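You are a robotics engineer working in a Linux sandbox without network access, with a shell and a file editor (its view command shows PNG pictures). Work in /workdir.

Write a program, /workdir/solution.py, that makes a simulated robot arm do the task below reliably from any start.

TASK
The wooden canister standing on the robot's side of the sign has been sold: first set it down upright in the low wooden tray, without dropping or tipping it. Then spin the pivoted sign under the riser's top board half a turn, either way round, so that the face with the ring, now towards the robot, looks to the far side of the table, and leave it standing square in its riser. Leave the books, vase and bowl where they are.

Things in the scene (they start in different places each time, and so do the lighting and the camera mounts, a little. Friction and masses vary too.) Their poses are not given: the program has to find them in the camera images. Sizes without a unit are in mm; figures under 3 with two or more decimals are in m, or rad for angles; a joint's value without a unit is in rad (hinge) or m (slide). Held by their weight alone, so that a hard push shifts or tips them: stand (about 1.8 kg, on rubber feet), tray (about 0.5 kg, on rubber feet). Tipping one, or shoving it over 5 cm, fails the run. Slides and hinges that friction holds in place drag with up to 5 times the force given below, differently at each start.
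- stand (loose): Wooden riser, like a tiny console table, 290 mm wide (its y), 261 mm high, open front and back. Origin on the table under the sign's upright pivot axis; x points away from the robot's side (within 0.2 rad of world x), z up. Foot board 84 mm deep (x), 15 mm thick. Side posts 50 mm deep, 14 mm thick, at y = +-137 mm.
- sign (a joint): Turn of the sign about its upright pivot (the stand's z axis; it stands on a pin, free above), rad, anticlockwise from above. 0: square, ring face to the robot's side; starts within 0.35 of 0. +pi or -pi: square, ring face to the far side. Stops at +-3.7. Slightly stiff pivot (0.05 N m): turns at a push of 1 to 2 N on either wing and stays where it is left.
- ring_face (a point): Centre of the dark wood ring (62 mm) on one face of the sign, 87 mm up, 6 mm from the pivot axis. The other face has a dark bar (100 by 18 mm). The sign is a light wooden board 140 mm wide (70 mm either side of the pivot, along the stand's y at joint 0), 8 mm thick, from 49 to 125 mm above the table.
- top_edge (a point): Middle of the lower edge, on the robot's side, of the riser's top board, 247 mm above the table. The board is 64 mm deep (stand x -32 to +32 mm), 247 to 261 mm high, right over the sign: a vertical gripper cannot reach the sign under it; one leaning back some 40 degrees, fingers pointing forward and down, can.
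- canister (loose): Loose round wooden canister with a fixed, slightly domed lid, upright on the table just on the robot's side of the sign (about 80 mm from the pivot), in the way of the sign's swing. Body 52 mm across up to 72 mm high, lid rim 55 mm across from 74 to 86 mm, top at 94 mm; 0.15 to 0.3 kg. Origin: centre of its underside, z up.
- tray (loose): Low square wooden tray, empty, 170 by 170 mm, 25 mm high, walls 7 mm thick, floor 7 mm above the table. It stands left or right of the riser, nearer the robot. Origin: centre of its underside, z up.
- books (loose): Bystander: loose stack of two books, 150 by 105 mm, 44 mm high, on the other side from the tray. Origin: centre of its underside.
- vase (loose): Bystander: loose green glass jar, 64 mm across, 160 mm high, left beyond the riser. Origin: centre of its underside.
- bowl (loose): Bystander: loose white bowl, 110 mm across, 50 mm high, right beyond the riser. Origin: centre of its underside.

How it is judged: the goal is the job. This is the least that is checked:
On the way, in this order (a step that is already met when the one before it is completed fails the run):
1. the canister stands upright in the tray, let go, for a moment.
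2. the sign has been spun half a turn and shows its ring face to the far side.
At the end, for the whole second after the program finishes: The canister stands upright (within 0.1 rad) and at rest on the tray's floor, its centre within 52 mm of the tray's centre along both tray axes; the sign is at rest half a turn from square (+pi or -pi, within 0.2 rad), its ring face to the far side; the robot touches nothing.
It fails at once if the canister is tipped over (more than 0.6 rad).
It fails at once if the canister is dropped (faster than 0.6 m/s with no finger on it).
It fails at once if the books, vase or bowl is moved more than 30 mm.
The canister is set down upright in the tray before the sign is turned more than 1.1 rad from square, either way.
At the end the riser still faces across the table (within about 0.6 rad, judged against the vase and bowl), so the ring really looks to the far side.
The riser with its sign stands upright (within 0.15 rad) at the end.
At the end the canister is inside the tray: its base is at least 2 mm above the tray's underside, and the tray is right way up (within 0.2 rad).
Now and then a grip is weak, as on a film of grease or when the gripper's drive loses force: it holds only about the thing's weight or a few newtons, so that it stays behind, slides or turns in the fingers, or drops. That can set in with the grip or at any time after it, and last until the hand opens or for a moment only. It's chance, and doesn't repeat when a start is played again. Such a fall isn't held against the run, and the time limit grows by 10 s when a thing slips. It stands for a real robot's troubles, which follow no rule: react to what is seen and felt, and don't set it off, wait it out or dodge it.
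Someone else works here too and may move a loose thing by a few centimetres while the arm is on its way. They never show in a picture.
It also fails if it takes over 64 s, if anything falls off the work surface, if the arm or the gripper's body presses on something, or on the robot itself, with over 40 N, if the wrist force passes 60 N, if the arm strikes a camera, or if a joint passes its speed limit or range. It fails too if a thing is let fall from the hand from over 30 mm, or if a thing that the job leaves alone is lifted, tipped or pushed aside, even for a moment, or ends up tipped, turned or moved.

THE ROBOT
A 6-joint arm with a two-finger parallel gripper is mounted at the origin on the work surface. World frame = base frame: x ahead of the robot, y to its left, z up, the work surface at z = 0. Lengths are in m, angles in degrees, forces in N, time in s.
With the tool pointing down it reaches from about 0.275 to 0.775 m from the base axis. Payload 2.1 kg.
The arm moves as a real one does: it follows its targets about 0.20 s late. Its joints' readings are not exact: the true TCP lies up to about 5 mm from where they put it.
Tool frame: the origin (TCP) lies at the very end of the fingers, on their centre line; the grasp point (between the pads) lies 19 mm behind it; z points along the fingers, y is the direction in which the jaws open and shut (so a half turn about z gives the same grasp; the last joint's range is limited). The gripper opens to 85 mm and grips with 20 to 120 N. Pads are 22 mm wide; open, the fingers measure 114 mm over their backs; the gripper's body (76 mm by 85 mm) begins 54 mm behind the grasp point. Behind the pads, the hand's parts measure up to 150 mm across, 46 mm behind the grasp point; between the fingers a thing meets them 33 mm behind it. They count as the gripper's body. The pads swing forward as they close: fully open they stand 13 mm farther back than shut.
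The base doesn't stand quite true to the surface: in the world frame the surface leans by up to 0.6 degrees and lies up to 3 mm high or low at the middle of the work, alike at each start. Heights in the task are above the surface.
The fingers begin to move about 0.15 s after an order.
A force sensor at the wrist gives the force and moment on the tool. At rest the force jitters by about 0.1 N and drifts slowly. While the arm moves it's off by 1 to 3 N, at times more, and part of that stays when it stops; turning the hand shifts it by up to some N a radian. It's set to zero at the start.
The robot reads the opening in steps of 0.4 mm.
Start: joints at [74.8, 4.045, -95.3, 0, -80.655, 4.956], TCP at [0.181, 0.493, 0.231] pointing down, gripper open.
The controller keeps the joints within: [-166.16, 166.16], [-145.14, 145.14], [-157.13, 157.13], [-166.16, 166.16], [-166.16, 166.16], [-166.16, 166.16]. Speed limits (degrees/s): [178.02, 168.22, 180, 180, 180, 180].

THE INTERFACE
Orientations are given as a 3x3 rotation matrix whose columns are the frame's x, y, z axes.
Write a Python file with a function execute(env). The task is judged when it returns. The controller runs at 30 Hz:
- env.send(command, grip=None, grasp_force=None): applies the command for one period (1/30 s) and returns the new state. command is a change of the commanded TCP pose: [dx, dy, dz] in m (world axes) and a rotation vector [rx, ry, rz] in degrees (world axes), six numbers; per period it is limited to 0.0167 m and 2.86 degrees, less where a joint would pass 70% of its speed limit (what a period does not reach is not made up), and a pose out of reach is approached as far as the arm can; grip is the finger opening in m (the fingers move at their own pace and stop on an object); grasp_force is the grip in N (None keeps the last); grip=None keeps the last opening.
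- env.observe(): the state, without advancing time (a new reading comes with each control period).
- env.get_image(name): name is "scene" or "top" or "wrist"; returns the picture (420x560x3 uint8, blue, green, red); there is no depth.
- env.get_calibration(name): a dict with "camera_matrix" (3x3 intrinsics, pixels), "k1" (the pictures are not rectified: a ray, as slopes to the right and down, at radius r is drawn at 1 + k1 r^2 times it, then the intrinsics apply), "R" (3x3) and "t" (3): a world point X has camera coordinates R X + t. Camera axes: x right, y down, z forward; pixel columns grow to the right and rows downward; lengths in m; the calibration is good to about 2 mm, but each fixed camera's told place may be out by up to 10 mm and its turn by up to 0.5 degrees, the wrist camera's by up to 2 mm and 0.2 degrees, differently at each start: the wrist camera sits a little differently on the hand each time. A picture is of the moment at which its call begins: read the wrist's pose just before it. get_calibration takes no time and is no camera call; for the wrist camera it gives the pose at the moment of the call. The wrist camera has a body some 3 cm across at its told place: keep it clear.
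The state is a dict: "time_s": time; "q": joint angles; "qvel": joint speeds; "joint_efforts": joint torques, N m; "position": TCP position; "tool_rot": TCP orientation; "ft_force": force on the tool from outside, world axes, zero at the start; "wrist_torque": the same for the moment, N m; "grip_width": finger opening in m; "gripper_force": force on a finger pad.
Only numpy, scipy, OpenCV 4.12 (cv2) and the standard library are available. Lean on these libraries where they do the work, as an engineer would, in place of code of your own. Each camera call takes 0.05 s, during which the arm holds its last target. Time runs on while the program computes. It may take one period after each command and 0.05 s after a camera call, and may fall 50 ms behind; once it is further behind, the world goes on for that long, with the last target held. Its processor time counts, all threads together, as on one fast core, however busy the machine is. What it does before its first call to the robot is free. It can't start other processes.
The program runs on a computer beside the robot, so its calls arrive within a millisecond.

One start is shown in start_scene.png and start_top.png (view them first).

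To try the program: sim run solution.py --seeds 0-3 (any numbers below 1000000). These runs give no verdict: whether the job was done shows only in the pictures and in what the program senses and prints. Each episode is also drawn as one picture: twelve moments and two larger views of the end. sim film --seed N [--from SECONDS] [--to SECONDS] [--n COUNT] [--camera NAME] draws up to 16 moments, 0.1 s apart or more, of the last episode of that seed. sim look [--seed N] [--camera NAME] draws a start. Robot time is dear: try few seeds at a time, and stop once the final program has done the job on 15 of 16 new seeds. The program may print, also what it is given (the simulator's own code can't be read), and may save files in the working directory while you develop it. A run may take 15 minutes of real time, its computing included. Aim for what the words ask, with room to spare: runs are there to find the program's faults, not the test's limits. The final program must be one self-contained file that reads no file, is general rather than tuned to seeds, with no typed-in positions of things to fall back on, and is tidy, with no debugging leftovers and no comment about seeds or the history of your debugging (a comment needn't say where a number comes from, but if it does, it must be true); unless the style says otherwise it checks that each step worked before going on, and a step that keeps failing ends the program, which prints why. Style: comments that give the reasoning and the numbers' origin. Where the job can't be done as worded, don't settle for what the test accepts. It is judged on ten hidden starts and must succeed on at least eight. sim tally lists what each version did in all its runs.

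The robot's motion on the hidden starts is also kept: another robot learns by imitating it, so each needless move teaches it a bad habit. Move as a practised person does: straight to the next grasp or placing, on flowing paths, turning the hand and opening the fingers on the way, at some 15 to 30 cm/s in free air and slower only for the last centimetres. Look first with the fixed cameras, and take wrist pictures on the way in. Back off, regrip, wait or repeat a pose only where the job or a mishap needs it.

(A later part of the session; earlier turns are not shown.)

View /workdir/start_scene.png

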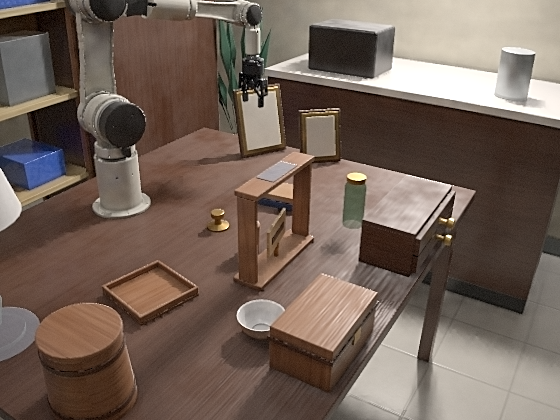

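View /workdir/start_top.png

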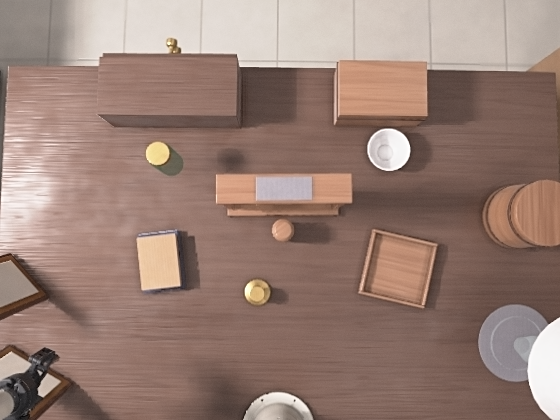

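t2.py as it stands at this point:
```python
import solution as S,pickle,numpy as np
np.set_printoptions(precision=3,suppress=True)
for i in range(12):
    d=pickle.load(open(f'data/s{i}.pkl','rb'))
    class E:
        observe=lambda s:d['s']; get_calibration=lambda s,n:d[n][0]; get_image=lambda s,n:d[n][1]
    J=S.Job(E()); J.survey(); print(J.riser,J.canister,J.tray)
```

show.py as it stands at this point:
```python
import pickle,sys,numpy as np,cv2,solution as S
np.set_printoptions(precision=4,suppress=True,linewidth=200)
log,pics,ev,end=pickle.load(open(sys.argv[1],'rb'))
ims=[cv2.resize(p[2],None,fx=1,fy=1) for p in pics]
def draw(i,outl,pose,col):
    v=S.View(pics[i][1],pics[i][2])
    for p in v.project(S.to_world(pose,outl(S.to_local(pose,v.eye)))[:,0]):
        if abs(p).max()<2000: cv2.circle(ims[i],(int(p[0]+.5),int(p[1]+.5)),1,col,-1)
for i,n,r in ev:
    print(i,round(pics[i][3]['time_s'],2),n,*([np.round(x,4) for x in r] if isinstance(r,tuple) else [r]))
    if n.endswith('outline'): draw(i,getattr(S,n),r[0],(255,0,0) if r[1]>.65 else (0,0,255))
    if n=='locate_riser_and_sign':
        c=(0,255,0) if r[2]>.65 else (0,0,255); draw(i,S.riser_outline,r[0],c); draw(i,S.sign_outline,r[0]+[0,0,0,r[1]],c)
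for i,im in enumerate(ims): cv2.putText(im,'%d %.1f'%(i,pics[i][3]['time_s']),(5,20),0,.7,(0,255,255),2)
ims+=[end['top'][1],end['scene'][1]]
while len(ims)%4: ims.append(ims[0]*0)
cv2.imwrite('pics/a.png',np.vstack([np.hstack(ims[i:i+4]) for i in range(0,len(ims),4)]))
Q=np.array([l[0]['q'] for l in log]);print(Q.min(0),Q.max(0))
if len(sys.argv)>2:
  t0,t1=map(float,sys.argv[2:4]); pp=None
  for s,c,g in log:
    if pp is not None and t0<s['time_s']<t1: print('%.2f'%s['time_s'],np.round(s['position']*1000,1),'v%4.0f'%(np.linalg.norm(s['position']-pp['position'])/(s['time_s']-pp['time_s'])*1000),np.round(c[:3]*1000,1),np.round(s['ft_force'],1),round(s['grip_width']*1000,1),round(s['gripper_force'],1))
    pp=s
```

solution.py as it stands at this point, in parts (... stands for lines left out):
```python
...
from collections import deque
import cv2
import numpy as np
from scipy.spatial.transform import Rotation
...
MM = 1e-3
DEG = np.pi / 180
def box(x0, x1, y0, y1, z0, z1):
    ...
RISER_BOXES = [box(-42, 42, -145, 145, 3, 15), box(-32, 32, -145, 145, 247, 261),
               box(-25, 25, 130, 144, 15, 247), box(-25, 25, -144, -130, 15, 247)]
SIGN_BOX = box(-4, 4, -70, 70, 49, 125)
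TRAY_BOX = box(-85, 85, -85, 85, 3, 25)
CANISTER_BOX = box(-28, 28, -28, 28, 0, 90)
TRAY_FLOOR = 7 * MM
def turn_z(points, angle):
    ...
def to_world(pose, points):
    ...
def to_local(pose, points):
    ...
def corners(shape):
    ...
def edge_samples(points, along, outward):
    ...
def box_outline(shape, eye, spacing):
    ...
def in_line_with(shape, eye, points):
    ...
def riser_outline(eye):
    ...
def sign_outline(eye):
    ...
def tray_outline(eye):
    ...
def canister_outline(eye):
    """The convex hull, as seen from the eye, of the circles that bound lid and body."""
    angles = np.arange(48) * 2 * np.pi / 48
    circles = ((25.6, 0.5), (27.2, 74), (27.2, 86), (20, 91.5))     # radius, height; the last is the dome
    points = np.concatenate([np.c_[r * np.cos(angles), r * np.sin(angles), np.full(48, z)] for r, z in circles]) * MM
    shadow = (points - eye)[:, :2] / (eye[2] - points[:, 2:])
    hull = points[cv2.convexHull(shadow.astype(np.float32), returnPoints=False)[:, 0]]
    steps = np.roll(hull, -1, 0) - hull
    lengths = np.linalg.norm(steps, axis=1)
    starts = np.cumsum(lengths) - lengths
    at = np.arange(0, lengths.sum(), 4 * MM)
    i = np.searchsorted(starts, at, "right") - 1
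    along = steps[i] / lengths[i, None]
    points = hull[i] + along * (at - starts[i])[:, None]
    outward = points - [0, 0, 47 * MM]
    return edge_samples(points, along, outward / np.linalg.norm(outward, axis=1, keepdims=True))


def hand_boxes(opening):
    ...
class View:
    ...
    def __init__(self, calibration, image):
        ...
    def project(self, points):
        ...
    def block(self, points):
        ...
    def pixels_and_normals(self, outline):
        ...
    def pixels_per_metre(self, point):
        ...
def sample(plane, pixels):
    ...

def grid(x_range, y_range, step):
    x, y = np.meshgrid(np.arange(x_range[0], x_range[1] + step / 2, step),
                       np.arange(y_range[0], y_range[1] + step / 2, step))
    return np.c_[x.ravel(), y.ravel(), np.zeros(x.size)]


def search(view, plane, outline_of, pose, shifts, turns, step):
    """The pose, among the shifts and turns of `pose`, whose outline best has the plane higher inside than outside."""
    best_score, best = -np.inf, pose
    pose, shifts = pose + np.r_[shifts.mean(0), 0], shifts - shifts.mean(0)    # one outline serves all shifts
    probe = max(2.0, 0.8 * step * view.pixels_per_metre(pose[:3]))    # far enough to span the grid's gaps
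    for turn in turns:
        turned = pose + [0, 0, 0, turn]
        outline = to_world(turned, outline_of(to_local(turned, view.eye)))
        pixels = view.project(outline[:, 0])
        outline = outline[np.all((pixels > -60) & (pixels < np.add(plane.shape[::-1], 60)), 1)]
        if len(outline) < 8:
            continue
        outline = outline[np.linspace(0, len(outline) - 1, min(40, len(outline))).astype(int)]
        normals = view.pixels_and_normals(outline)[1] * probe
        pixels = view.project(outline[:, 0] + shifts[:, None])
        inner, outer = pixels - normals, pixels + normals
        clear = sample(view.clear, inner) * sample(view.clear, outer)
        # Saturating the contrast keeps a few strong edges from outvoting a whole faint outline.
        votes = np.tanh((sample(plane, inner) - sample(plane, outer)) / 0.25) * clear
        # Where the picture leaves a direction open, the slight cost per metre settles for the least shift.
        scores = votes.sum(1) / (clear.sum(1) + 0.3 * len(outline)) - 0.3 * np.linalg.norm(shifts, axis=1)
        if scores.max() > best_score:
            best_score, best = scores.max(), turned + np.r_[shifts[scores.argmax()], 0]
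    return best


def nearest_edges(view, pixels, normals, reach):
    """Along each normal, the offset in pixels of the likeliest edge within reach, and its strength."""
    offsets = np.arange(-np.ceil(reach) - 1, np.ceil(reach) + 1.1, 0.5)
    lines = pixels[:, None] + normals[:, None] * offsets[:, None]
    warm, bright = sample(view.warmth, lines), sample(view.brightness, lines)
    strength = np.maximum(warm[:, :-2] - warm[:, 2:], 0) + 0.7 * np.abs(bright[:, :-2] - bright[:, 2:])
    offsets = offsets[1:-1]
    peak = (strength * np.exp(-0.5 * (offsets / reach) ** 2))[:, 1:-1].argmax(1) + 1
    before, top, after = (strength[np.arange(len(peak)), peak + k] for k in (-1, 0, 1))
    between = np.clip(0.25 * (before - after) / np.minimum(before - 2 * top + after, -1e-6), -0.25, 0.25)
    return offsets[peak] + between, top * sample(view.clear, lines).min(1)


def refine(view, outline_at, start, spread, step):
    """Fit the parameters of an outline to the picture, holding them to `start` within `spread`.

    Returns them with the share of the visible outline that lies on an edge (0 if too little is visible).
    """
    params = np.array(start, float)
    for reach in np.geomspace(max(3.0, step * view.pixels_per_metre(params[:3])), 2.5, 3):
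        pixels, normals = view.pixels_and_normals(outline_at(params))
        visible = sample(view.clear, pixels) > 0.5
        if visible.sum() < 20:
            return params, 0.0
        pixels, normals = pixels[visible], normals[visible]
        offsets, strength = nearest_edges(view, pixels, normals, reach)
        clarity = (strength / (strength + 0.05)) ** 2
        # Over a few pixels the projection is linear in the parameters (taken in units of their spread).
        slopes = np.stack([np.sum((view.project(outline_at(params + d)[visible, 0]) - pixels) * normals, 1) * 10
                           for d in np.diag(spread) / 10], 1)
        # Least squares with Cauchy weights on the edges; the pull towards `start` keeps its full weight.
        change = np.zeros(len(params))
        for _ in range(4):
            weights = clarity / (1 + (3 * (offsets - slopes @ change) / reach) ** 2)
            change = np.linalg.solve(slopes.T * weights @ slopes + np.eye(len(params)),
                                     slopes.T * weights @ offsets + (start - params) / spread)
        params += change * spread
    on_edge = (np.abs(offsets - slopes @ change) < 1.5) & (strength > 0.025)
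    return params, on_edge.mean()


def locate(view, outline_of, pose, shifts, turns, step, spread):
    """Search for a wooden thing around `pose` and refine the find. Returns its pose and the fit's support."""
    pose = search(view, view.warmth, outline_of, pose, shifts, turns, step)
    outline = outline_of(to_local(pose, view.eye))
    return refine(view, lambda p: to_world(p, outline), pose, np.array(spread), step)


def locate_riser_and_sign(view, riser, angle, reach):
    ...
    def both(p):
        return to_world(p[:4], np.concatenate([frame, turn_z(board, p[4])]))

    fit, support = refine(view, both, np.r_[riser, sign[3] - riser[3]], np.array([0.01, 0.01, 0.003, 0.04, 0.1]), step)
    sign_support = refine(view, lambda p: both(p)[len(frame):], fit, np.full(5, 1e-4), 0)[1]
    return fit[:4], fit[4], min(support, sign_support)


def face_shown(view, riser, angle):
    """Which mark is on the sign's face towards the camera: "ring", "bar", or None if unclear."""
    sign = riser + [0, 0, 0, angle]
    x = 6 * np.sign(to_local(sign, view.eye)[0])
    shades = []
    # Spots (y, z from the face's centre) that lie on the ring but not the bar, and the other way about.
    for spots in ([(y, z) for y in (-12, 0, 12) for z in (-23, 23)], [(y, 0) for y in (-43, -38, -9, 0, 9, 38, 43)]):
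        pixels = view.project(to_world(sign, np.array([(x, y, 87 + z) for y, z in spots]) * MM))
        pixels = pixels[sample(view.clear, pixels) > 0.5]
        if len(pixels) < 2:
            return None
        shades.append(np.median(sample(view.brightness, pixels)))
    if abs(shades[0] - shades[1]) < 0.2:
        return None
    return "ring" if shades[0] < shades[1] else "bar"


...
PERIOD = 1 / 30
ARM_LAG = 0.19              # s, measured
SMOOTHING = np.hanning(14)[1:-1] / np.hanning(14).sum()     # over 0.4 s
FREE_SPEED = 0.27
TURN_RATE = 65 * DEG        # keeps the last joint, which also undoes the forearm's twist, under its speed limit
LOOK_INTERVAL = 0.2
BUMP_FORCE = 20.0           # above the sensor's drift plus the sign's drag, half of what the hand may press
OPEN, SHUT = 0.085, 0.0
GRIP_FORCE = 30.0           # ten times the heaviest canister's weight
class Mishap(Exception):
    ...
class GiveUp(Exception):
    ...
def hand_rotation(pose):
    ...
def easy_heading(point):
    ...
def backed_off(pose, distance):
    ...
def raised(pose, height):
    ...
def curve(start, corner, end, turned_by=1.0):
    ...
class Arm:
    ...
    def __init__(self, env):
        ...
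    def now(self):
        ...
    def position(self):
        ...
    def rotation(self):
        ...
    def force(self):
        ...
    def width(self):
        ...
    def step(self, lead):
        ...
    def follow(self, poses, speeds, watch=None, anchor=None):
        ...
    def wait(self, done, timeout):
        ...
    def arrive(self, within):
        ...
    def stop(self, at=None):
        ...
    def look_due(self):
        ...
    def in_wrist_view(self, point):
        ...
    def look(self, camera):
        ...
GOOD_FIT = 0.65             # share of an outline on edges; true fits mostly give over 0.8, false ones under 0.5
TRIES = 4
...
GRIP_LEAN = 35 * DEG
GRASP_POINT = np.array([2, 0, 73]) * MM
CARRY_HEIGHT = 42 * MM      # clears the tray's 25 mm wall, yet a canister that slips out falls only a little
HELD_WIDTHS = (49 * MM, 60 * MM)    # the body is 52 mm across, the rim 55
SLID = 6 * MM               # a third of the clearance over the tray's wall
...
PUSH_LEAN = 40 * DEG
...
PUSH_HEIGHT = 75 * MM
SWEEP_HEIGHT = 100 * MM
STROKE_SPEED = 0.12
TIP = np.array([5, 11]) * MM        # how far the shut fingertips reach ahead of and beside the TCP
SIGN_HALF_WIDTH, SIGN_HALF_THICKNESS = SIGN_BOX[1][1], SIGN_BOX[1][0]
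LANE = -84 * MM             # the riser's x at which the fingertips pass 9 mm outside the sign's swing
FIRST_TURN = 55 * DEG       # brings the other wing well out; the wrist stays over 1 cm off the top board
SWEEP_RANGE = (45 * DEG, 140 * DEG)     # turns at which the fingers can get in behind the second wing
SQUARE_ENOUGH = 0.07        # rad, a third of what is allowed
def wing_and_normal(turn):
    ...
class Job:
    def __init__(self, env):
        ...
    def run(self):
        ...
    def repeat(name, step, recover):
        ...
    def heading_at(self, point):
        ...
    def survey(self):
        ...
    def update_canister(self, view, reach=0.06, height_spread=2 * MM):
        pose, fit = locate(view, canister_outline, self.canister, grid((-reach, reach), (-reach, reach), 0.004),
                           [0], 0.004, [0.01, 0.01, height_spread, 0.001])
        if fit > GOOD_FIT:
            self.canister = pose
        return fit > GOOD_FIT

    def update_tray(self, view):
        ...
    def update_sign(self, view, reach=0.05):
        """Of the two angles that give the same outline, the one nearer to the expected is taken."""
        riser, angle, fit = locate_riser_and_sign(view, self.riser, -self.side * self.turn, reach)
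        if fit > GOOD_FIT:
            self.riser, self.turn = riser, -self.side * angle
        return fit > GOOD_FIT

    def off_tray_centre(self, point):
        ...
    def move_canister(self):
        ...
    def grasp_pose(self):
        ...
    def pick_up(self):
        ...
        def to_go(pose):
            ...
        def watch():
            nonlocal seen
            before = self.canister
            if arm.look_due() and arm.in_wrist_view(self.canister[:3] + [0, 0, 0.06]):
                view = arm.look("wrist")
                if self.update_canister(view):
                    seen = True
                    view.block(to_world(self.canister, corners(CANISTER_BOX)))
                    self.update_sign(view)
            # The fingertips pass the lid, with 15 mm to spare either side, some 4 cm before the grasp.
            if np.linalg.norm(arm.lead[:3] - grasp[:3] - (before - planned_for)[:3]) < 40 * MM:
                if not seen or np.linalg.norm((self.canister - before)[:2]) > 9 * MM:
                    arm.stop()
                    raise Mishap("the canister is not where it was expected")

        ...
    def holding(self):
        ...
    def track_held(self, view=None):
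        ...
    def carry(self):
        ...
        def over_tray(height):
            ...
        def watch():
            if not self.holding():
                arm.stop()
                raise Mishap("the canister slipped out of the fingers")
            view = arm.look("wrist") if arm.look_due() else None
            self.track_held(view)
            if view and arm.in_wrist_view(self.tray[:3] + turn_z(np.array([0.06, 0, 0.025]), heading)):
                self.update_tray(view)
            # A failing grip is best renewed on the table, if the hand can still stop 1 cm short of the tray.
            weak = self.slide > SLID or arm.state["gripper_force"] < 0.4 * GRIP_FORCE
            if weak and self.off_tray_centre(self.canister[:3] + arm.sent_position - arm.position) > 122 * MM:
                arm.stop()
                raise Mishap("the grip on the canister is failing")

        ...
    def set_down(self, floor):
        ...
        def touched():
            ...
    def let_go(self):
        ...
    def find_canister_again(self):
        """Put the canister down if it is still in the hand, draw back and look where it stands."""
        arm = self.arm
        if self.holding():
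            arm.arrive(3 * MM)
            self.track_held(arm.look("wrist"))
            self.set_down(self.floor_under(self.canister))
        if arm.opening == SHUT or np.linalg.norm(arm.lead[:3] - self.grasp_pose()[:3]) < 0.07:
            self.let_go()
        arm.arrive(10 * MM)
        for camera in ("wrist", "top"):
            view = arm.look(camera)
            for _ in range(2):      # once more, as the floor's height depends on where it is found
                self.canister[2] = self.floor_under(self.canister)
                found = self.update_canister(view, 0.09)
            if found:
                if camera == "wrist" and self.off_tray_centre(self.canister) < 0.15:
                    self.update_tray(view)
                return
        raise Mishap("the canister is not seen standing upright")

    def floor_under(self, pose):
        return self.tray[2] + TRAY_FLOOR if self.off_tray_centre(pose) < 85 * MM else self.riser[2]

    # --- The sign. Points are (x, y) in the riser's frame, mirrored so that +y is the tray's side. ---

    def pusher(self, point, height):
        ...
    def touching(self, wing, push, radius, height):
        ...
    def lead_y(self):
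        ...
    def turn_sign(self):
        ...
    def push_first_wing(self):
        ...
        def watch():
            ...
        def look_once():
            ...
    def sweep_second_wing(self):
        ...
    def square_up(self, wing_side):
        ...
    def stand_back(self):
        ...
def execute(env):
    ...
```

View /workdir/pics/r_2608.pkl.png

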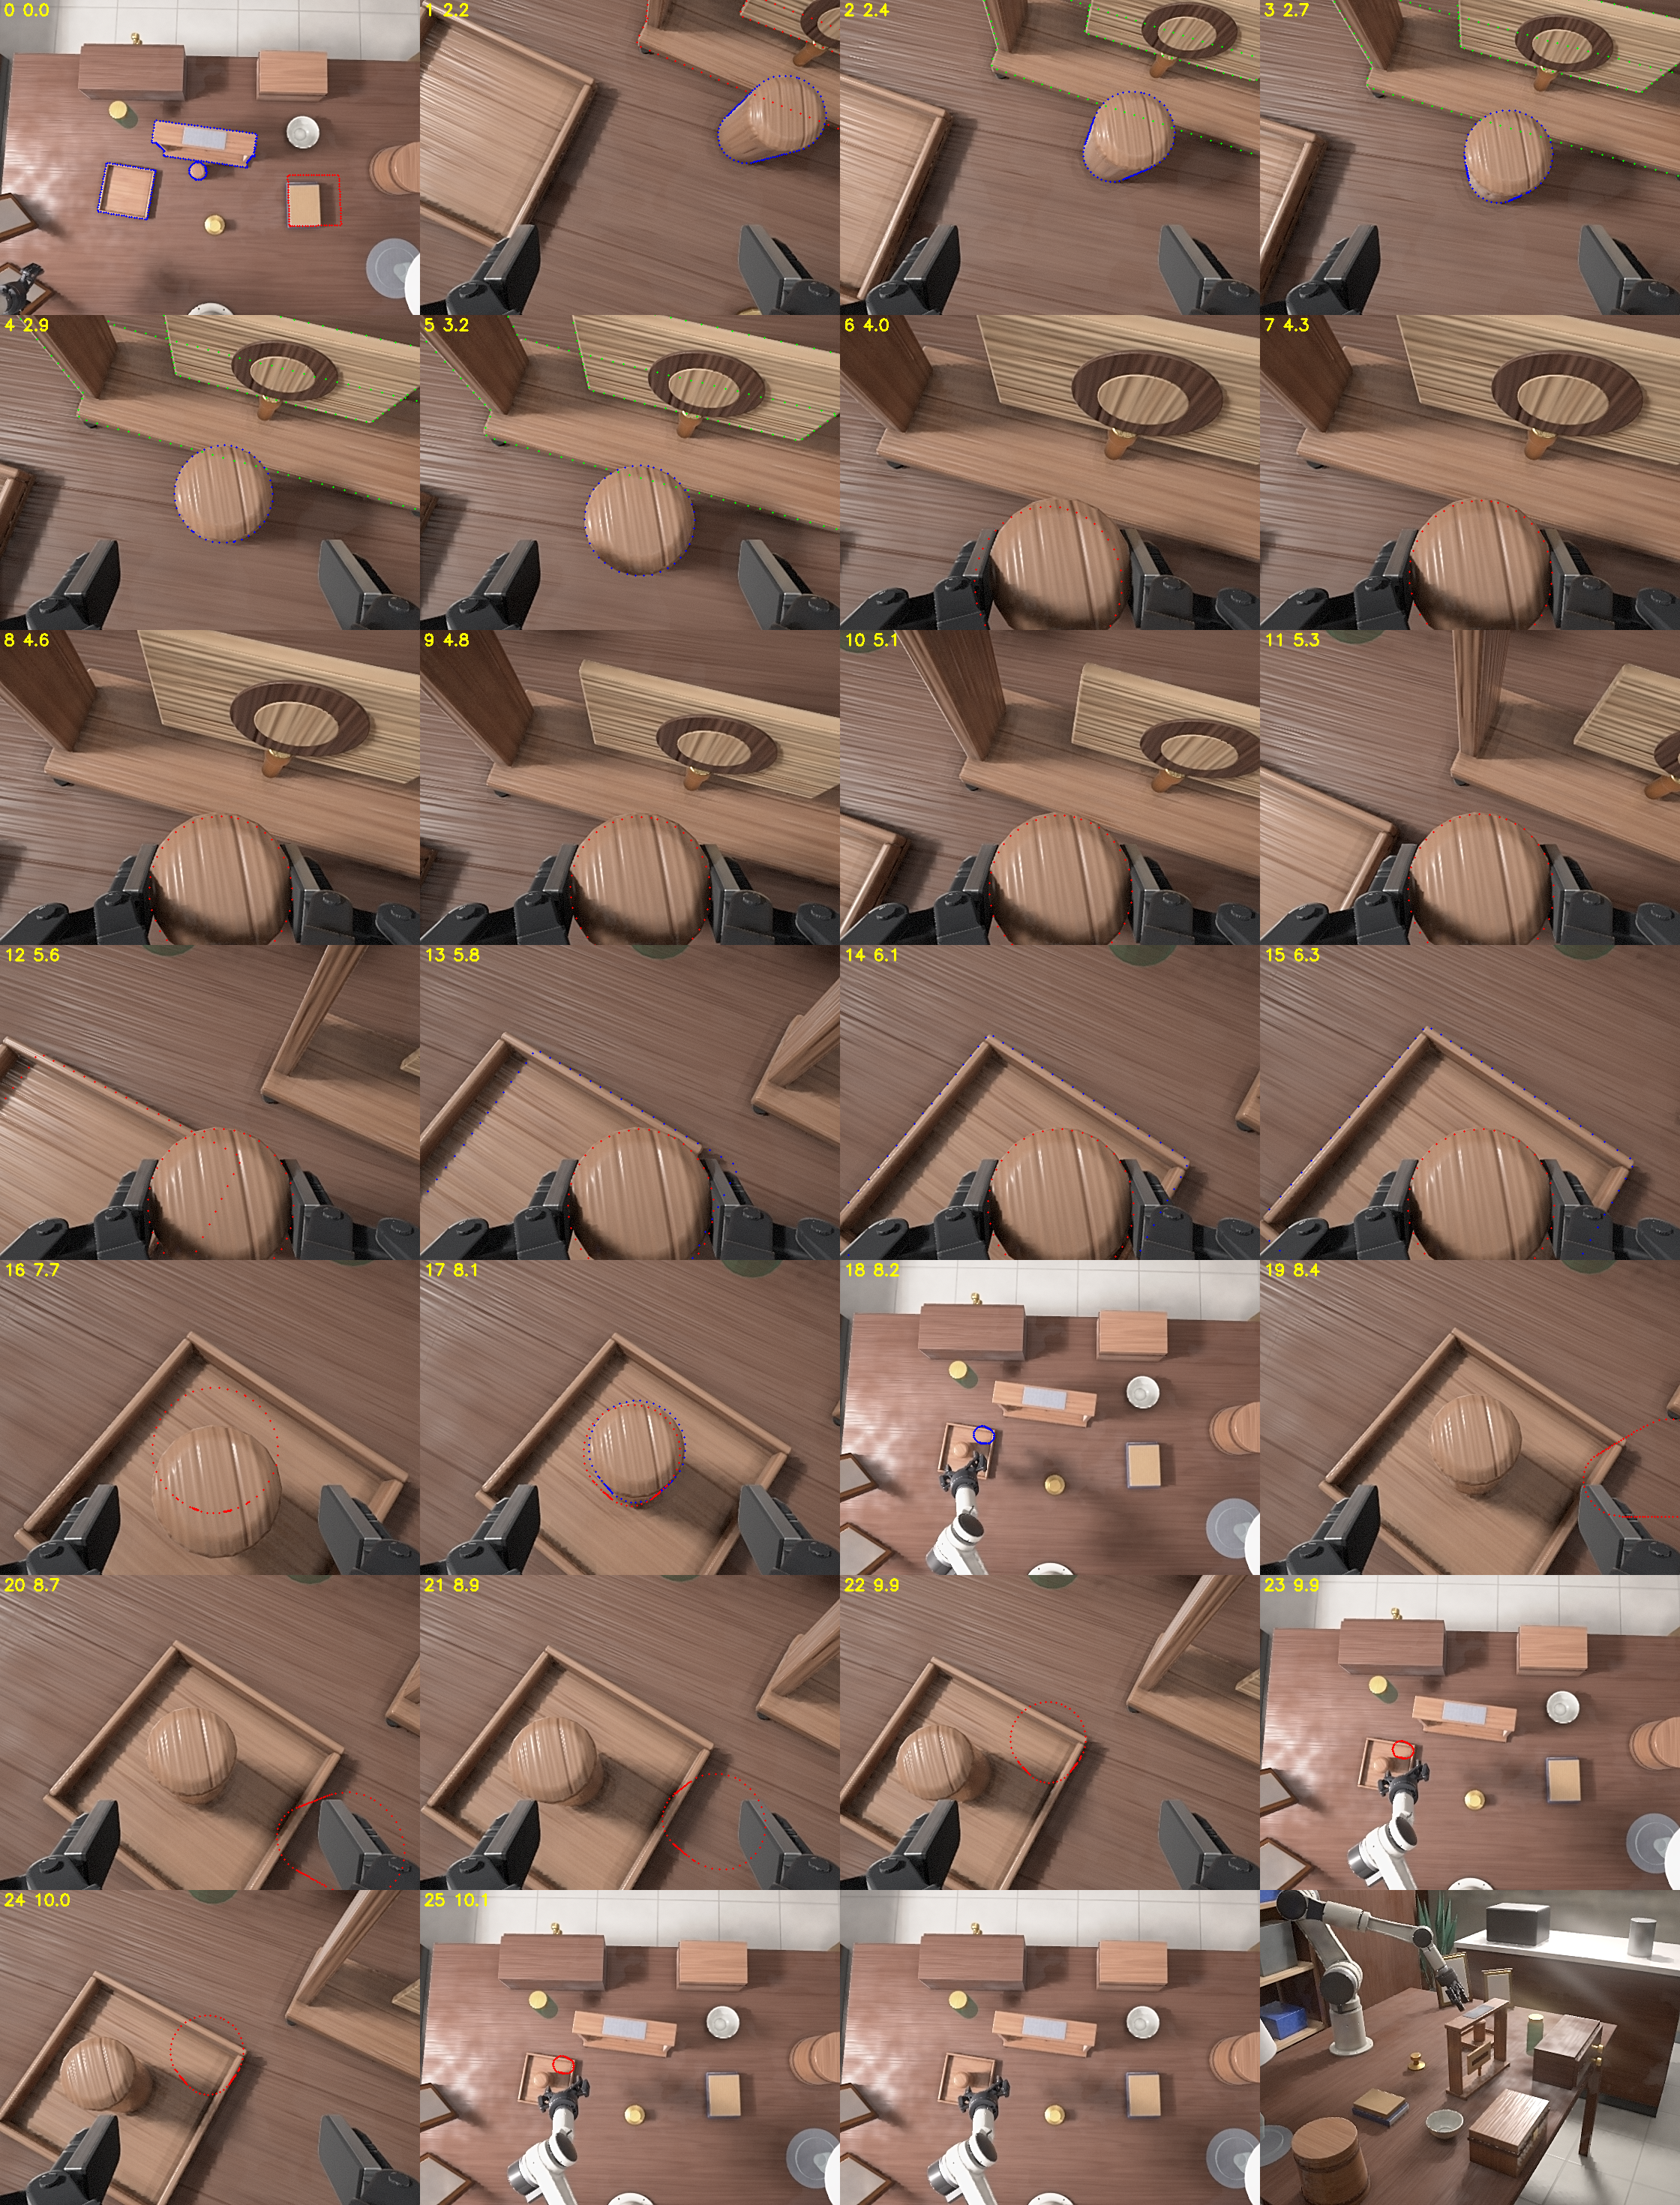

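```bash
cd /workdir; python3 - <<'E'
s=open('solution.py').read()
def rep(a,b):
    global s
    assert a in s,a
    s=s.replace(a,b)
a=s.index("    shadow = (points - eye)"); b=s.index("    outward = points - [0, 0, 47")
s=s[:a]+'''    shadow = (points - eye)[:, :2] / (eye[2] - points[:, 2:])
    hull = cv2.convexHull(shadow.astype(np.float32), returnPoints=False)[:, 0]
    hull = np.r_[hull, hull[0]]
    # 72 points, evenly spaced as the eye sees them.
    gone = np.r_[0, np.cumsum(np.linalg.norm(np.diff(shadow[hull], axis=0), axis=1))]
    at = np.linspace(0, gone[-1], 72, endpoint=False)
    along = np.diff(points[hull], axis=0)[np.searchsorted(gone, at, "right") - 1]
    along /= np.linalg.norm(along, axis=1, keepdims=True)
    points = np.stack([np.interp(at, gone, column) for column in points[hull].T], 1)
'''+s[b:]
a=s.index("def search("); b=s.index("def nearest_edges")
s=s[:a]+'''def search(view, plane, outline_of, pose, shifts, turns, step):
    """The three likeliest distinct poses among the shifts and turns of `pose`, best first.

    An outline scores where the plane is higher inside it than outside and, since wood may also
    stand before wood, where the brightness steps either way.
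    """
    cost = 0.5 * np.linalg.norm(shifts, axis=1)     # slight: where the picture leaves it open, nothing has moved
    pose, shifts = pose + np.r_[shifts.mean(0), 0], shifts - shifts.mean(0)    # one outline serves all shifts
    probe = max(2.0, 0.7 * step * view.pixels_per_metre(pose[:3]))      # far enough to span the grid's gaps
    scores = np.full((len(turns), len(shifts)), -1.0)
    for row, turn in zip(scores, turns):
        turned = pose + [0, 0, 0, turn]
        outline = to_world(turned, outline_of(to_local(turned, view.eye)))
        pixels = view.project(outline[:, 0])
        outline = outline[np.all((pixels > -60) & (pixels < np.add(plane.shape[::-1], 60)), 1)]
        if len(outline) < 8:
            continue
        outline = outline[np.linspace(0, len(outline) - 1, min(40, len(outline))).astype(int)]
        normals = (view.pixels_and_normals(outline)[1] * probe).astype(np.float32)
        pixels = view.project(outline[:, 0] + shifts[:, None])
        inner, outer = pixels - normals, pixels + normals
        clear = sample(view.clear, inner) * sample(view.clear, outer)
        # Saturating the contrast keeps a few strong edges from outvoting a whole faint outline.
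        votes = (np.tanh((sample(plane, inner) - sample(plane, outer)) / 0.25)
                 + np.tanh(np.abs(sample(view.brightness, inner) - sample(view.brightness, outer)) / 0.12))
        row[:] = (votes * clear).sum(1) / (clear.sum(1) + 0.3 * len(outline)) - cost
    found = []
    for _ in range(3):
        i, j = np.unravel_index(scores.argmax(), scores.shape)
        found.append(pose + np.r_[shifts[j], turns[i]])
        scores[max(0, i - 1):i + 2, np.linalg.norm(shifts - shifts[j], axis=1) < 2.5 * step] = -1
    return found


'''+s[b:]
rep("visible.sum() < 20","visible.sum() < 16")
a=s.index("def locate(view"); b=s.index("def face_shown")
s=s[:a]+'''def best_fit(fits):
    """The best supported of (parameters, support) pairs; a later one has to be clearly better to win."""
    return max(enumerate(fits), key=lambda fit: fit[1][1] - 0.04 * fit[0])[1]


def locate(view, outline_of, pose, shifts, turns, step, spread):
    """Search for a wooden thing around `pose` and refine the finds. Returns its pose and the fit's support."""
    fits = []
    for start in [pose] + search(view, view.warmth, outline_of, pose, shifts, turns, step):
        outline = outline_of(to_local(start, view.eye))
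        fits.append(refine(view, lambda p: to_world(p, outline), start, np.array(spread), step))
    return best_fit(fits)


def fit_riser_and_sign(view, riser, angle, step):
    """Refine both as one jointed thing: (x, y, z, yaw, angle), and the lesser of the whole's and the sign's support."""
    sign = riser + [0, 0, 0, angle]
    eye = to_local(sign, view.eye)
    board, frame = sign_outline(eye), riser_outline(to_local(riser, view.eye))
    frame = frame[~in_line_with(SIGN_BOX, eye, turn_z(frame[:, 0], -angle))]

    def both(p):
        return to_world(p[:4], np.concatenate([frame, turn_z(board, p[4])]))

    fit, support = refine(view, both, np.r_[riser, angle], np.array([0.01, 0.01, 0.002, 0.03, 0.1]), step)
    return fit, min(support, refine(view, lambda p: both(p)[len(frame):], fit, np.full(5, 1e-4), 0)[1])


def locate_riser_and_sign(view, riser, angle, reach):
    """Search within `reach` of the riser's last pose, and a quarter turn either way of the sign's angle."""
    step = 5 * MM
    found = search(view, view.warmth, riser_outline, riser, grid((-reach, reach), (-reach, reach), step),
                   [0, -0.06, 0.06], step)[0]
    # From close by only the foot board's long edges may show, so the sign is also sought along them.
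    signs = search(view, view.paleness, sign_outline, found + [0, 0, 0, angle],
                   turn_z(grid((-step, step), (-reach, reach), step), found[3]), np.arange(-12, 12) * 7.5 * DEG, step)
    starts = [(riser, angle), (riser, signs[0][3] - riser[3])]
    starts += [(np.r_[sign[:3], found[3]], sign[3] - found[3]) for sign in signs[:2]]
    return best_fit([fit_riser_and_sign(view, *start, step) for start in starts])


'''+s[b:]
rep('''        riser, angle, fit = locate_riser_and_sign(view, self.riser, -self.side * self.turn, reach)
        if fit > GOOD_FIT:
            self.riser, self.turn = riser, -self.side * angle''','''        found, fit = locate_riser_and_sign(view, self.riser, -self.side * self.turn, reach)
        if fit > GOOD_FIT:
            self.riser, self.turn = found[:4], -self.side * found[4]''')
rep('''grid((-reach, reach), (-reach, reach), 0.004),
                           [0], 0.004,''','''grid((-reach, reach), (-reach, reach), 0.003),
                           [0], 0.003,''')
a=s.index('        for camera in ("wrist", "top")'); b=s.index("    def floor_under")
s=s[:a]+'''        view = arm.look("wrist")
        self.canister[2] = self.floor_under(self.canister)
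        if not self.update_canister(view, 0.09, height_spread=5 * MM):
            raise Mishap("the canister is not seen standing upright")
        self.update_tray(view)

'''+s[b:]
open('solution.py','w').write(s)
s=open('show.py').read()
s=s.replace("r[2]>.65","r[1]>.65").replace("S.riser_outline,r[0],c","S.riser_outline,r[0][:4],c").replace("r[0]+[0,0,0,r[1]]","r[0][:4]+[0,0,0,r[0][4]]")
open('show.py','w').write(s)
E
cat > t3.py <<'E'
import pickle,numpy as np,time,solution as S
from solution import *
np.set_printoptions(precision=4,suppress=True,linewidth=200)
rng=np.random.default_rng(0)
def view(p):
    v=View(p[1],p[2]); st=p[3]
    for b in hand_boxes(st['grip_width']): v.block(corners(b)@np.array(st['tool_rot']).T+st['position'])
    return v
def pert(r): a=rng.uniform(0,6.3); return np.array([r*np.cos(a),r*np.sin(a),0,0])
def test(name,f,true,rs=(0.003,.02,.04),n=6):
    out=[];t=time.process_time()
    for r in rs:
        res=[f(true+np.r_[pert(r),np.zeros(len(true)-4)]) for _ in range(n)]
        out.append(' '.join('%.0f/%.2f'%(np.linalg.norm((p-true)[:2])*1000,s) for p,s in res))
    print(name,' | '.join(out),'%.0fms'%((time.process_time()-t)/n/len(rs)*1000))
def can(v): return lambda p:locate(v,canister_outline,p,grid((-.06,.06),(-.06,.06),.003),[0],.003,[.01,.01,.002,.001])
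def tray(v): return lambda p:locate(v,tray_outline,p,grid((-.06,.06),(-.06,.06),.006),np.arange(-2,3)*.1,.006,[.01,.01,.002,.1])
def sign(v): return lambda p:locate_riser_and_sign(v,p[:4],p[4],.05)
if __name__=='__main__':
  for f,c0,r0,c1,t1 in (('2608',[.526,.058,-.0025,0],[.6065,.035,-.003,-.107,.015],[.4576,.3032,.0066,0],[.4548,.3007,-.0004,-.123]),('3607',[.5247,-.002,-.0025,0],[.6,-.01,-.002,-.04,-.035],[.409,-.287,.005,0],[.4085,-.286,-.002,.221])):
    log,pics,ev,end=pickle.load(open(f'runs/{f}.pkl','rb'))
    for i in range(1,7): test(f'can {i}',can(view(pics[i])),np.array(c0))
    for i in (16,17,19,21,22): test(f'intray {i}',can(view(pics[i])),np.array(c1))
    for i in range(1,6):
        v=view(pics[i]); v.block(to_world(np.array(c0),corners(CANISTER_BOX))); test(f'sign {i}',sign(v),np.array(r0))
    st=pics[6][3]; c,s=can(view(pics[6]))(np.array(c0)); held=(c[:3]-st['position'])@st['tool_rot']
    for i in range(7,16):
        st=pics[i][3]; g=np.r_[st['position']+st['tool_rot']@held,0]; v=view(pics[i])
        for up in (0,.01,.02):
            p,s=locate(v,canister_outline,g+[0,0,up,0],np.outer(np.arange(11),[0,0,-.003]),[0],.003,[5e-5,5e-5,.01,.001]); print('slide %.1f %.2f'%((g[2]-p[2])*1000,s),end=' ')
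        print()
        if i>=12: v.block(to_world(g,corners(CANISTER_BOX))); test(f'tray {i}',tray(v),np.array(t1))
  log,pics,ev,end=pickle.load(open(f'runs/1485.pkl','rb'))
  for i in (8,9,10): test(f'sign {i}',sign(view(pics[i])),np.array([.6,-.01,-.002,-.04,.95]))
  print(sign(view(pics[11]))(np.array([.6,-.01,-.002,-.04,3.14])))
E
OMP_NUM_THREADS=1 python3 t3.py; python3 t2.py
```

```text
can 1 1/0.88 1/0.86 1/0.88 1/0.89 1/0.88 1/0.89 | 1/0.86 1/0.86 1/0.88 1/0.88 1/0.89 1/0.89 | 1/0.89 1/0.88 1/0.89 1/0.90 1/0.88 1/0.89 12ms
can 2 0/0.93 0/0.93 0/0.93 0/0.93 0/0.92 0/0.92 | 0/0.93 0/0.93 0/0.93 0/0.93 0/0.93 0/0.93 | 0/0.93 0/0.93 0/0.93 0/0.93 0/0.93 0/0.93 12ms
can 3 0/0.93 0/0.93 0/0.93 0/0.92 0/0.94 0/0.93 | 0/0.93 0/0.93 0/0.93 0/0.93 0/0.93 0/0.93 | 0/0.93 0/0.92 0/0.93 0/0.93 0/0.92 0/0.93 11ms
can 4 0/0.90 0/0.89 0/0.90 0/0.90 0/0.90 0/0.92 | 0/0.90 0/0.92 0/0.92 0/0.90 0/0.92 0/0.90 | 0/0.90 0/0.92 0/0.90 0/0.92 0/0.90 0/0.92 11ms
can 5 1/0.91 1/0.91 1/0.91 1/0.91 1/0.91 1/0.91 | 1/0.91 1/0.91 1/0.91 1/0.91 1/0.91 1/0.91 | 1/0.91 1/0.91 1/0.91 1/0.91 1/0.91 1/0.91 12ms
can 6 1/0.75 1/0.70 1/0.70 1/0.75 1/0.70 1/0.70 | 65/0.38 62/0.45 78/0.35 77/0.38 1/0.75 19/0.55 | 80/0.47 62/0.46 1/0.80 35/0.54 1/0.70 80/0.33 11ms
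intray 16 29/0.38 1/0.93 1/0.81 28/0.31 1/0.95 2/0.35 | 27/0.31 36/0.40 21/0.36 10/0.46 22/0.35 10/0.48 | 37/0.40 20/0.36 28/0.32 19/0.54 10/0.46 14/0.41 12ms
intray 17 0/0.82 1/0.86 1/0.93 1/0.86 1/0.86 1/0.88 | 1/0.90 26/0.38 20/0.51 27/0.47 1/0.90 2/0.71 | 9/0.53 1/0.92 3/0.57 17/0.40 1/0.86 17/0.45 12ms
intray 19 1/0.81 0/0.78 1/0.71 1/0.81 1/0.82 1/0.85 | 16/0.51 1/0.78 17/0.47 1/0.82 21/0.46 9/0.56 | 16/0.49 1/0.81 17/0.44 16/0.44 1/0.82 17/0.54 11ms
intray 21 2/0.91 2/0.90 2/0.91 2/0.90 2/0.90 2/0.90 | 2/0.91 2/0.90 2/0.90 2/0.88 2/0.88 2/0.93 | 2/0.91 2/0.88 2/0.93 2/0.90 2/0.89 2/0.91 11ms
intray 22 2/0.95 2/0.91 2/0.93 2/0.91 2/0.91 2/0.91 | 2/0.93 2/0.91 2/0.93 2/0.91 2/0.95 2/0.95 | 2/0.95 2/0.93 2/0.95 2/0.95 2/0.93 2/0.93 12ms
sign 1 50/0.63 42/0.68 17/0.64 19/0.49 17/0.67 19/0.56 | 31/0.69 21/0.45 17/0.54 63/0.69 20/0.28 19/0.53 | 60/0.69 37/0.22 33/0.63 42/0.00 22/0.68 50/0.61 33ms
sign 2 1/0.86 1/0.86 1/0.86 1/0.68 1/0.86 1/0.88 | 1/0.84 1/0.86 1/0.88 1/0.86 1/0.86 1/0.69 | 1/0.86 1/0.86 40/0.60 1/0.88 1/0.67 2/0.60 37ms
sign 3 1/0.85 1/0.84 0/0.84 0/0.78 1/0.84 1/0.82 | 1/0.85 1/0.85 0/0.84 0/0.82 1/0.84 1/0.85 | 1/0.84 0/0.84 0/0.78 0/0.82 1/0.84 0/0.68 37ms
sign 4 0/0.83 0/0.76 0/0.78 0/0.80 0/0.78 0/0.77 | 0/0.83 0/0.78 0/0.88 0/0.75 0/0.90 0/0.74 | 0/0.76 0/0.76 0/0.74 0/0.77 0/0.81 0/0.83 38ms
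sign 5 0/0.76 0/0.84 0/0.84 0/0.75 0/0.80 0/0.74 | 0/0.86 0/0.87 0/0.75 0/0.76 0/0.86 0/0.92 | 0/0.73 0/0.74 0/0.76 0/0.75 0/0.76 0/0.73 39ms
slide -0.3 0.75 slide -0.4 0.75 slide -0.3 0.75 
slide -1.7 0.90 slide -1.7 0.90 slide -1.7 0.90 
slide 0.4 0.85 slide 0.5 0.85 slide 0.5 0.80 
slide -0.5 0.84 slide -0.6 0.84 slide -0.5 0.84 
slide -0.1 0.90 slide -0.1 0.90 slide -0.2 0.85 
slide -0.4 0.80 slide -0.5 0.80 slide -0.3 0.85 
tray 12 2/0.94 2/1.00 2/1.00 2/1.00 1/0.94 1/1.00 | 21/1.00 19/1.00 31/0.94 22/0.94 1/0.94 8/0.94 | 18/1.00 28/1.00 8/0.94 8/0.94 19/1.00 1/1.00 13ms
slide -0.9 0.95 slide -0.9 0.95 slide -0.9 0.95 
tray 13 0/0.93 0/0.93 0/0.93 0/0.93 0/0.93 0/0.93 | 29/0.89 0/0.93 29/0.93 29/0.93 29/0.93 0/0.93 | 0/0.93 29/0.93 29/0.93 29/0.93 0/0.93 29/0.93 13ms
slide -0.2 0.85 slide -0.4 0.85 slide -0.2 0.80 
tray 14 0/1.00 0/1.00 0/1.00 0/1.00 0/1.00 0/1.00 | 0/1.00 0/1.00 0/1.00 0/1.00 0/1.00 0/1.00 | 0/1.00 0/1.00 0/1.00 0/1.00 0/1.00 0/1.00 12ms
slide -0.4 0.85 slide -0.3 0.85 slide -0.4 0.85 
tray 15 0/1.00 0/1.00 0/1.00 0/1.00 0/1.00 0/1.00 | 0/1.00 0/1.00 0/1.00 0/1.00 0/1.00 0/1.00 | 0/1.00 0/1.00 0/1.00 0/1.00 0/1.00 0/1.00 13ms
can 1 1/0.81 1/0.81 1/0.79 1/0.79 1/0.81 1/0.81 | 1/0.79 1/0.81 1/0.82 1/0.81 1/0.83 1/0.81 | 1/0.81 1/0.81 1/0.82 1/0.82 1/0.79 1/0.83 11ms
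can 2 1/0.94 1/0.94 1/0.92 1/0.97 1/0.96 1/0.93 | 1/0.93 1/0.94 1/0.94 1/0.94 1/0.94 1/0.92 | 1/0.94 1/0.94 1/0.93 1/0.93 1/0.93 1/0.93 11ms
can 3 0/0.94 0/0.96 0/0.97 0/0.99 0/0.97 0/0.94 | 0/0.96 0/0.96 0/0.94 0/0.96 0/0.96 0/0.97 | 0/0.94 0/0.96 0/0.96 0/0.94 0/0.96 0/0.94 11ms
can 4 0/0.96 0/0.96 0/0.96 0/0.96 0/0.96 0/0.96 | 0/0.96 0/0.96 0/0.96 0/0.96 0/0.96 0/0.96 | 0/0.96 0/0.96 0/0.96 0/0.96 0/0.96 0/0.96 11ms
can 5 1/0.92 1/0.92 1/0.91 1/0.91 1/0.91 1/0.87 | 1/0.91 1/0.91 1/0.89 1/0.91 1/0.91 1/0.91 | 1/0.92 1/0.91 1/0.91 1/0.91 1/0.91 1/0.91 11ms
can 6 2/0.85 2/0.80 2/0.80 3/0.45 3/0.45 4/0.40 | 58/0.37 60/0.32 72/0.38 58/0.29 58/0.28 73/0.36 | 73/0.38 35/0.19 48/0.41 19/0.37 89/0.39 57/0.28 11ms
intray 16 2/0.83 2/0.86 50/0.29 2/0.76 2/0.84 53/0.37 | 54/0.26 19/0.30 51/0.33 54/0.44 51/0.28 52/0.27 | 39/0.31 43/0.35 53/0.35 34/0.28 41/0.33 43/0.35 11ms
intray 17 2/0.75 1/0.33 2/0.69 2/0.75 49/0.46 49/0.51 | 47/0.33 51/0.44 51/0.45 38/0.31 46/0.34 49/0.56 | 54/0.34 49/0.51 39/0.31 32/0.33 39/0.32 39/0.25 11ms
intray 19 2/0.65 1/0.79 2/0.54 2/0.71 1/0.79 2/0.71 | 47/0.38 50/0.50 39/0.29 50/0.40 52/0.42 21/0.26 | 47/0.43 50/0.53 47/0.38 39/0.39 41/0.43 50/0.50 11ms
intray 21 2/0.56 2/0.65 1/0.68 1/0.79 1/0.78 2/0.56 | 54/0.40 39/0.38 50/0.52 47/0.38 47/0.40 41/0.41 | 45/0.39 41/0.46 54/0.36 52/0.37 31/0.35 54/0.38 11ms
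intray 22 2/0.80 4/0.33 4/0.53 2/0.82 2/0.78 2/0.35 | 46/0.45 22/0.30 49/0.47 4/0.40 4/0.58 47/0.36 | 6/0.38 4/0.51 4/0.38 5/0.41 4/0.56 4/0.38 10ms
sign 1 1/0.95 1/0.98 1/0.98 1/0.95 1/0.95 1/0.95 | 1/0.95 19/0.62 1/0.95 1/0.95 14/0.66 29/0.61 | 1/0.95 1/0.89 1/0.95 1/0.95 1/0.95 1/0.93 32ms
sign 2 0/0.99 0/0.93 0/0.97 0/0.91 0/0.82 0/0.82 | 0/0.85 0/0.99 0/0.82 0/0.85 0/0.82 0/0.82 | 0/0.85 0/0.88 0/0.82 0/0.82 0/0.97 0/0.85 35ms
sign 3 0/0.80 0/0.78 0/0.80 0/0.82 0/0.80 0/0.80 | 0/0.80 0/0.78 0/0.82 0/0.78 0/0.80 0/0.82 | 0/0.80 0/0.80 0/0.76 0/0.78 0/0.82 0/0.82 35ms
sign 4 0/0.85 0/0.84 0/0.84 0/0.85 0/0.82 0/0.83 | 0/0.84 0/0.84 0/0.84 0/0.85 0/0.85 0/0.84 | 0/0.85 0/0.84 0/0.84 0/0.84 0/0.85 0/0.85 37ms
sign 5 1/0.79 1/0.79 1/0.78 1/0.79 1/0.78 1/0.78 | 1/0.78 1/0.78 1/0.79 1/0.81 1/0.78 1/0.80 | 1/0.79 1/0.78 1/0.79 1/0.80 1/0.79 1/0.80 37ms
slide -0.1 0.75 slide -0.1 0.80 slide -0.1 0.75 
slide -2.0 0.89 slide -2.1 0.89 slide -2.0 0.89 
slide 0.0 0.80 slide 0.0 0.80 slide 0.1 0.80 
slide -0.3 0.90 slide -0.4 0.90 slide -0.3 0.85 
slide -1.2 0.95 slide -1.2 0.95 slide -1.2 0.95 
slide -0.5 0.90 slide -0.7 0.95 slide -0.6 0.90 
tray 12 3/0.00 3/0.00 3/0.00 3/0.00 3/0.00 3/0.00 | 20/0.00 20/0.00 20/0.00 20/0.00 20/0.00 20/0.00 | 40/0.00 40/0.00 40/0.00 40/0.00 40/0.00 40/0.00 6ms
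slide -1.0 0.95 slide -1.1 0.95 slide -1.0 0.95 
tray 13 3/0.00 3/0.00 3/0.00 3/0.00 3/0.00 3/0.00 | 20/0.00 20/0.00 20/0.00 20/0.00 20/0.00 20/0.00 | 40/0.00 40/0.00 40/0.00 40/0.00 40/0.00 40/0.00 8ms
slide -1.0 0.95 slide -1.0 0.95 slide -1.0 0.89 
tray 14 1/1.00 1/1.00 1/1.00 1/1.00 1/1.00 1/1.00 | 1/1.00 1/1.00 1/1.00 1/1.00 1/1.00 1/1.00 | 1/1.00 1/1.00 1/1.00 1/1.00 1/1.00 1/1.00 11ms
slide -0.8 0.79 slide -0.9 0.79 slide -0.8 0.79 
tray 15 1/1.00 1/1.00 1/1.00 1/1.00 1/1.00 1/1.00 | 1/1.00 1/1.00 1/1.00 1/1.00 1/1.00 1/1.00 | 1/1.00 1/1.00 1/1.00 1/1.00 1/1.00 1/1.00 13ms
sign 8 1/0.62 2/0.51 1/0.67 1/0.62 1/0.69 1/0.57 | 3/0.48 3/0.48 1/0.57 1/0.57 1/0.57 1/0.60 | 9/0.45 1/0.57 4/0.82 1/0.57 1/0.57 4/0.47 38ms
sign 9 5/0.53 0/0.56 2/0.50 0/0.55 3/0.54 5/0.55 | 22/0.40 23/0.36 2/0.55 7/0.44 13/0.46 3/0.51 | 2/0.59 5/0.45 15/0.40 1/0.63 34/0.54 5/0.51 39ms
sign 10 7/0.62 22/0.70 23/0.81 23/0.81 23/0.81 23/0.81 | 23/0.78 15/0.67 23/0.78 23/0.81 7/0.62 7/0.62 | 23/0.81 22/0.77 21/0.73 21/0.73 1/0.75 23/0.78 37ms
(array([ 0.6204, -0.0231, -0.0003, -0.0445,  2.8502]), np.float64(0.9574468085106383))
[ 0.615 -0.019  0.001 -0.196] [0.543 0.013 0.001 0.012] [ 0.466 -0.306  0.    -0.305]
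[0.595 0.048 0.    0.181] [ 0.515  0.032  0.    -0.006] [0.436 0.307 0.    0.02 ]
[ 0.596 -0.016  0.    -0.167] [ 0.519  0.008  0.    -0.002] [ 0.446 -0.295  0.    -0.209]
[ 0.578 -0.028  0.     0.032] [ 0.494 -0.032 -0.     0.021] [ 0.437 -0.305  0.     0.01 ]
[ 0.621  0.001 -0.    -0.178] [ 0.542  0.011 -0.     0.001] [ 0.459  0.304 -0.    -0.021]
[ 0.619  0.023 -0.    -0.097] [ 0.534  0.028 -0.    -0.004] [ 0.434 -0.287  0.    -0.163]
[ 0.6   -0.017  0.    -0.044] [ 0.524 -0.008  0.    -0.004] [ 0.409 -0.295  0.     0.215]
[ 0.607  0.028 -0.    -0.107] [ 0.527  0.053 -0.     0.005] [ 0.456  0.299 -0.    -0.126]
[0.592 0.032 0.    0.108] [ 0.515  0.021  0.    -0.009] [ 0.421 -0.31   0.    -0.148]
[ 0.634 -0.014  0.     0.102] [ 0.554 -0.005  0.     0.009] [ 0.42  -0.288  0.    -0.268]
[ 0.627 -0.025  0.    -0.142] [ 0.545 -0.025  0.     0.   ] [ 0.437  0.314  0.    -0.102]
[ 0.569 -0.002  0.    -0.186] [ 0.49   0.031  0.    -0.001] [0.455 0.304 0.    0.011]
```

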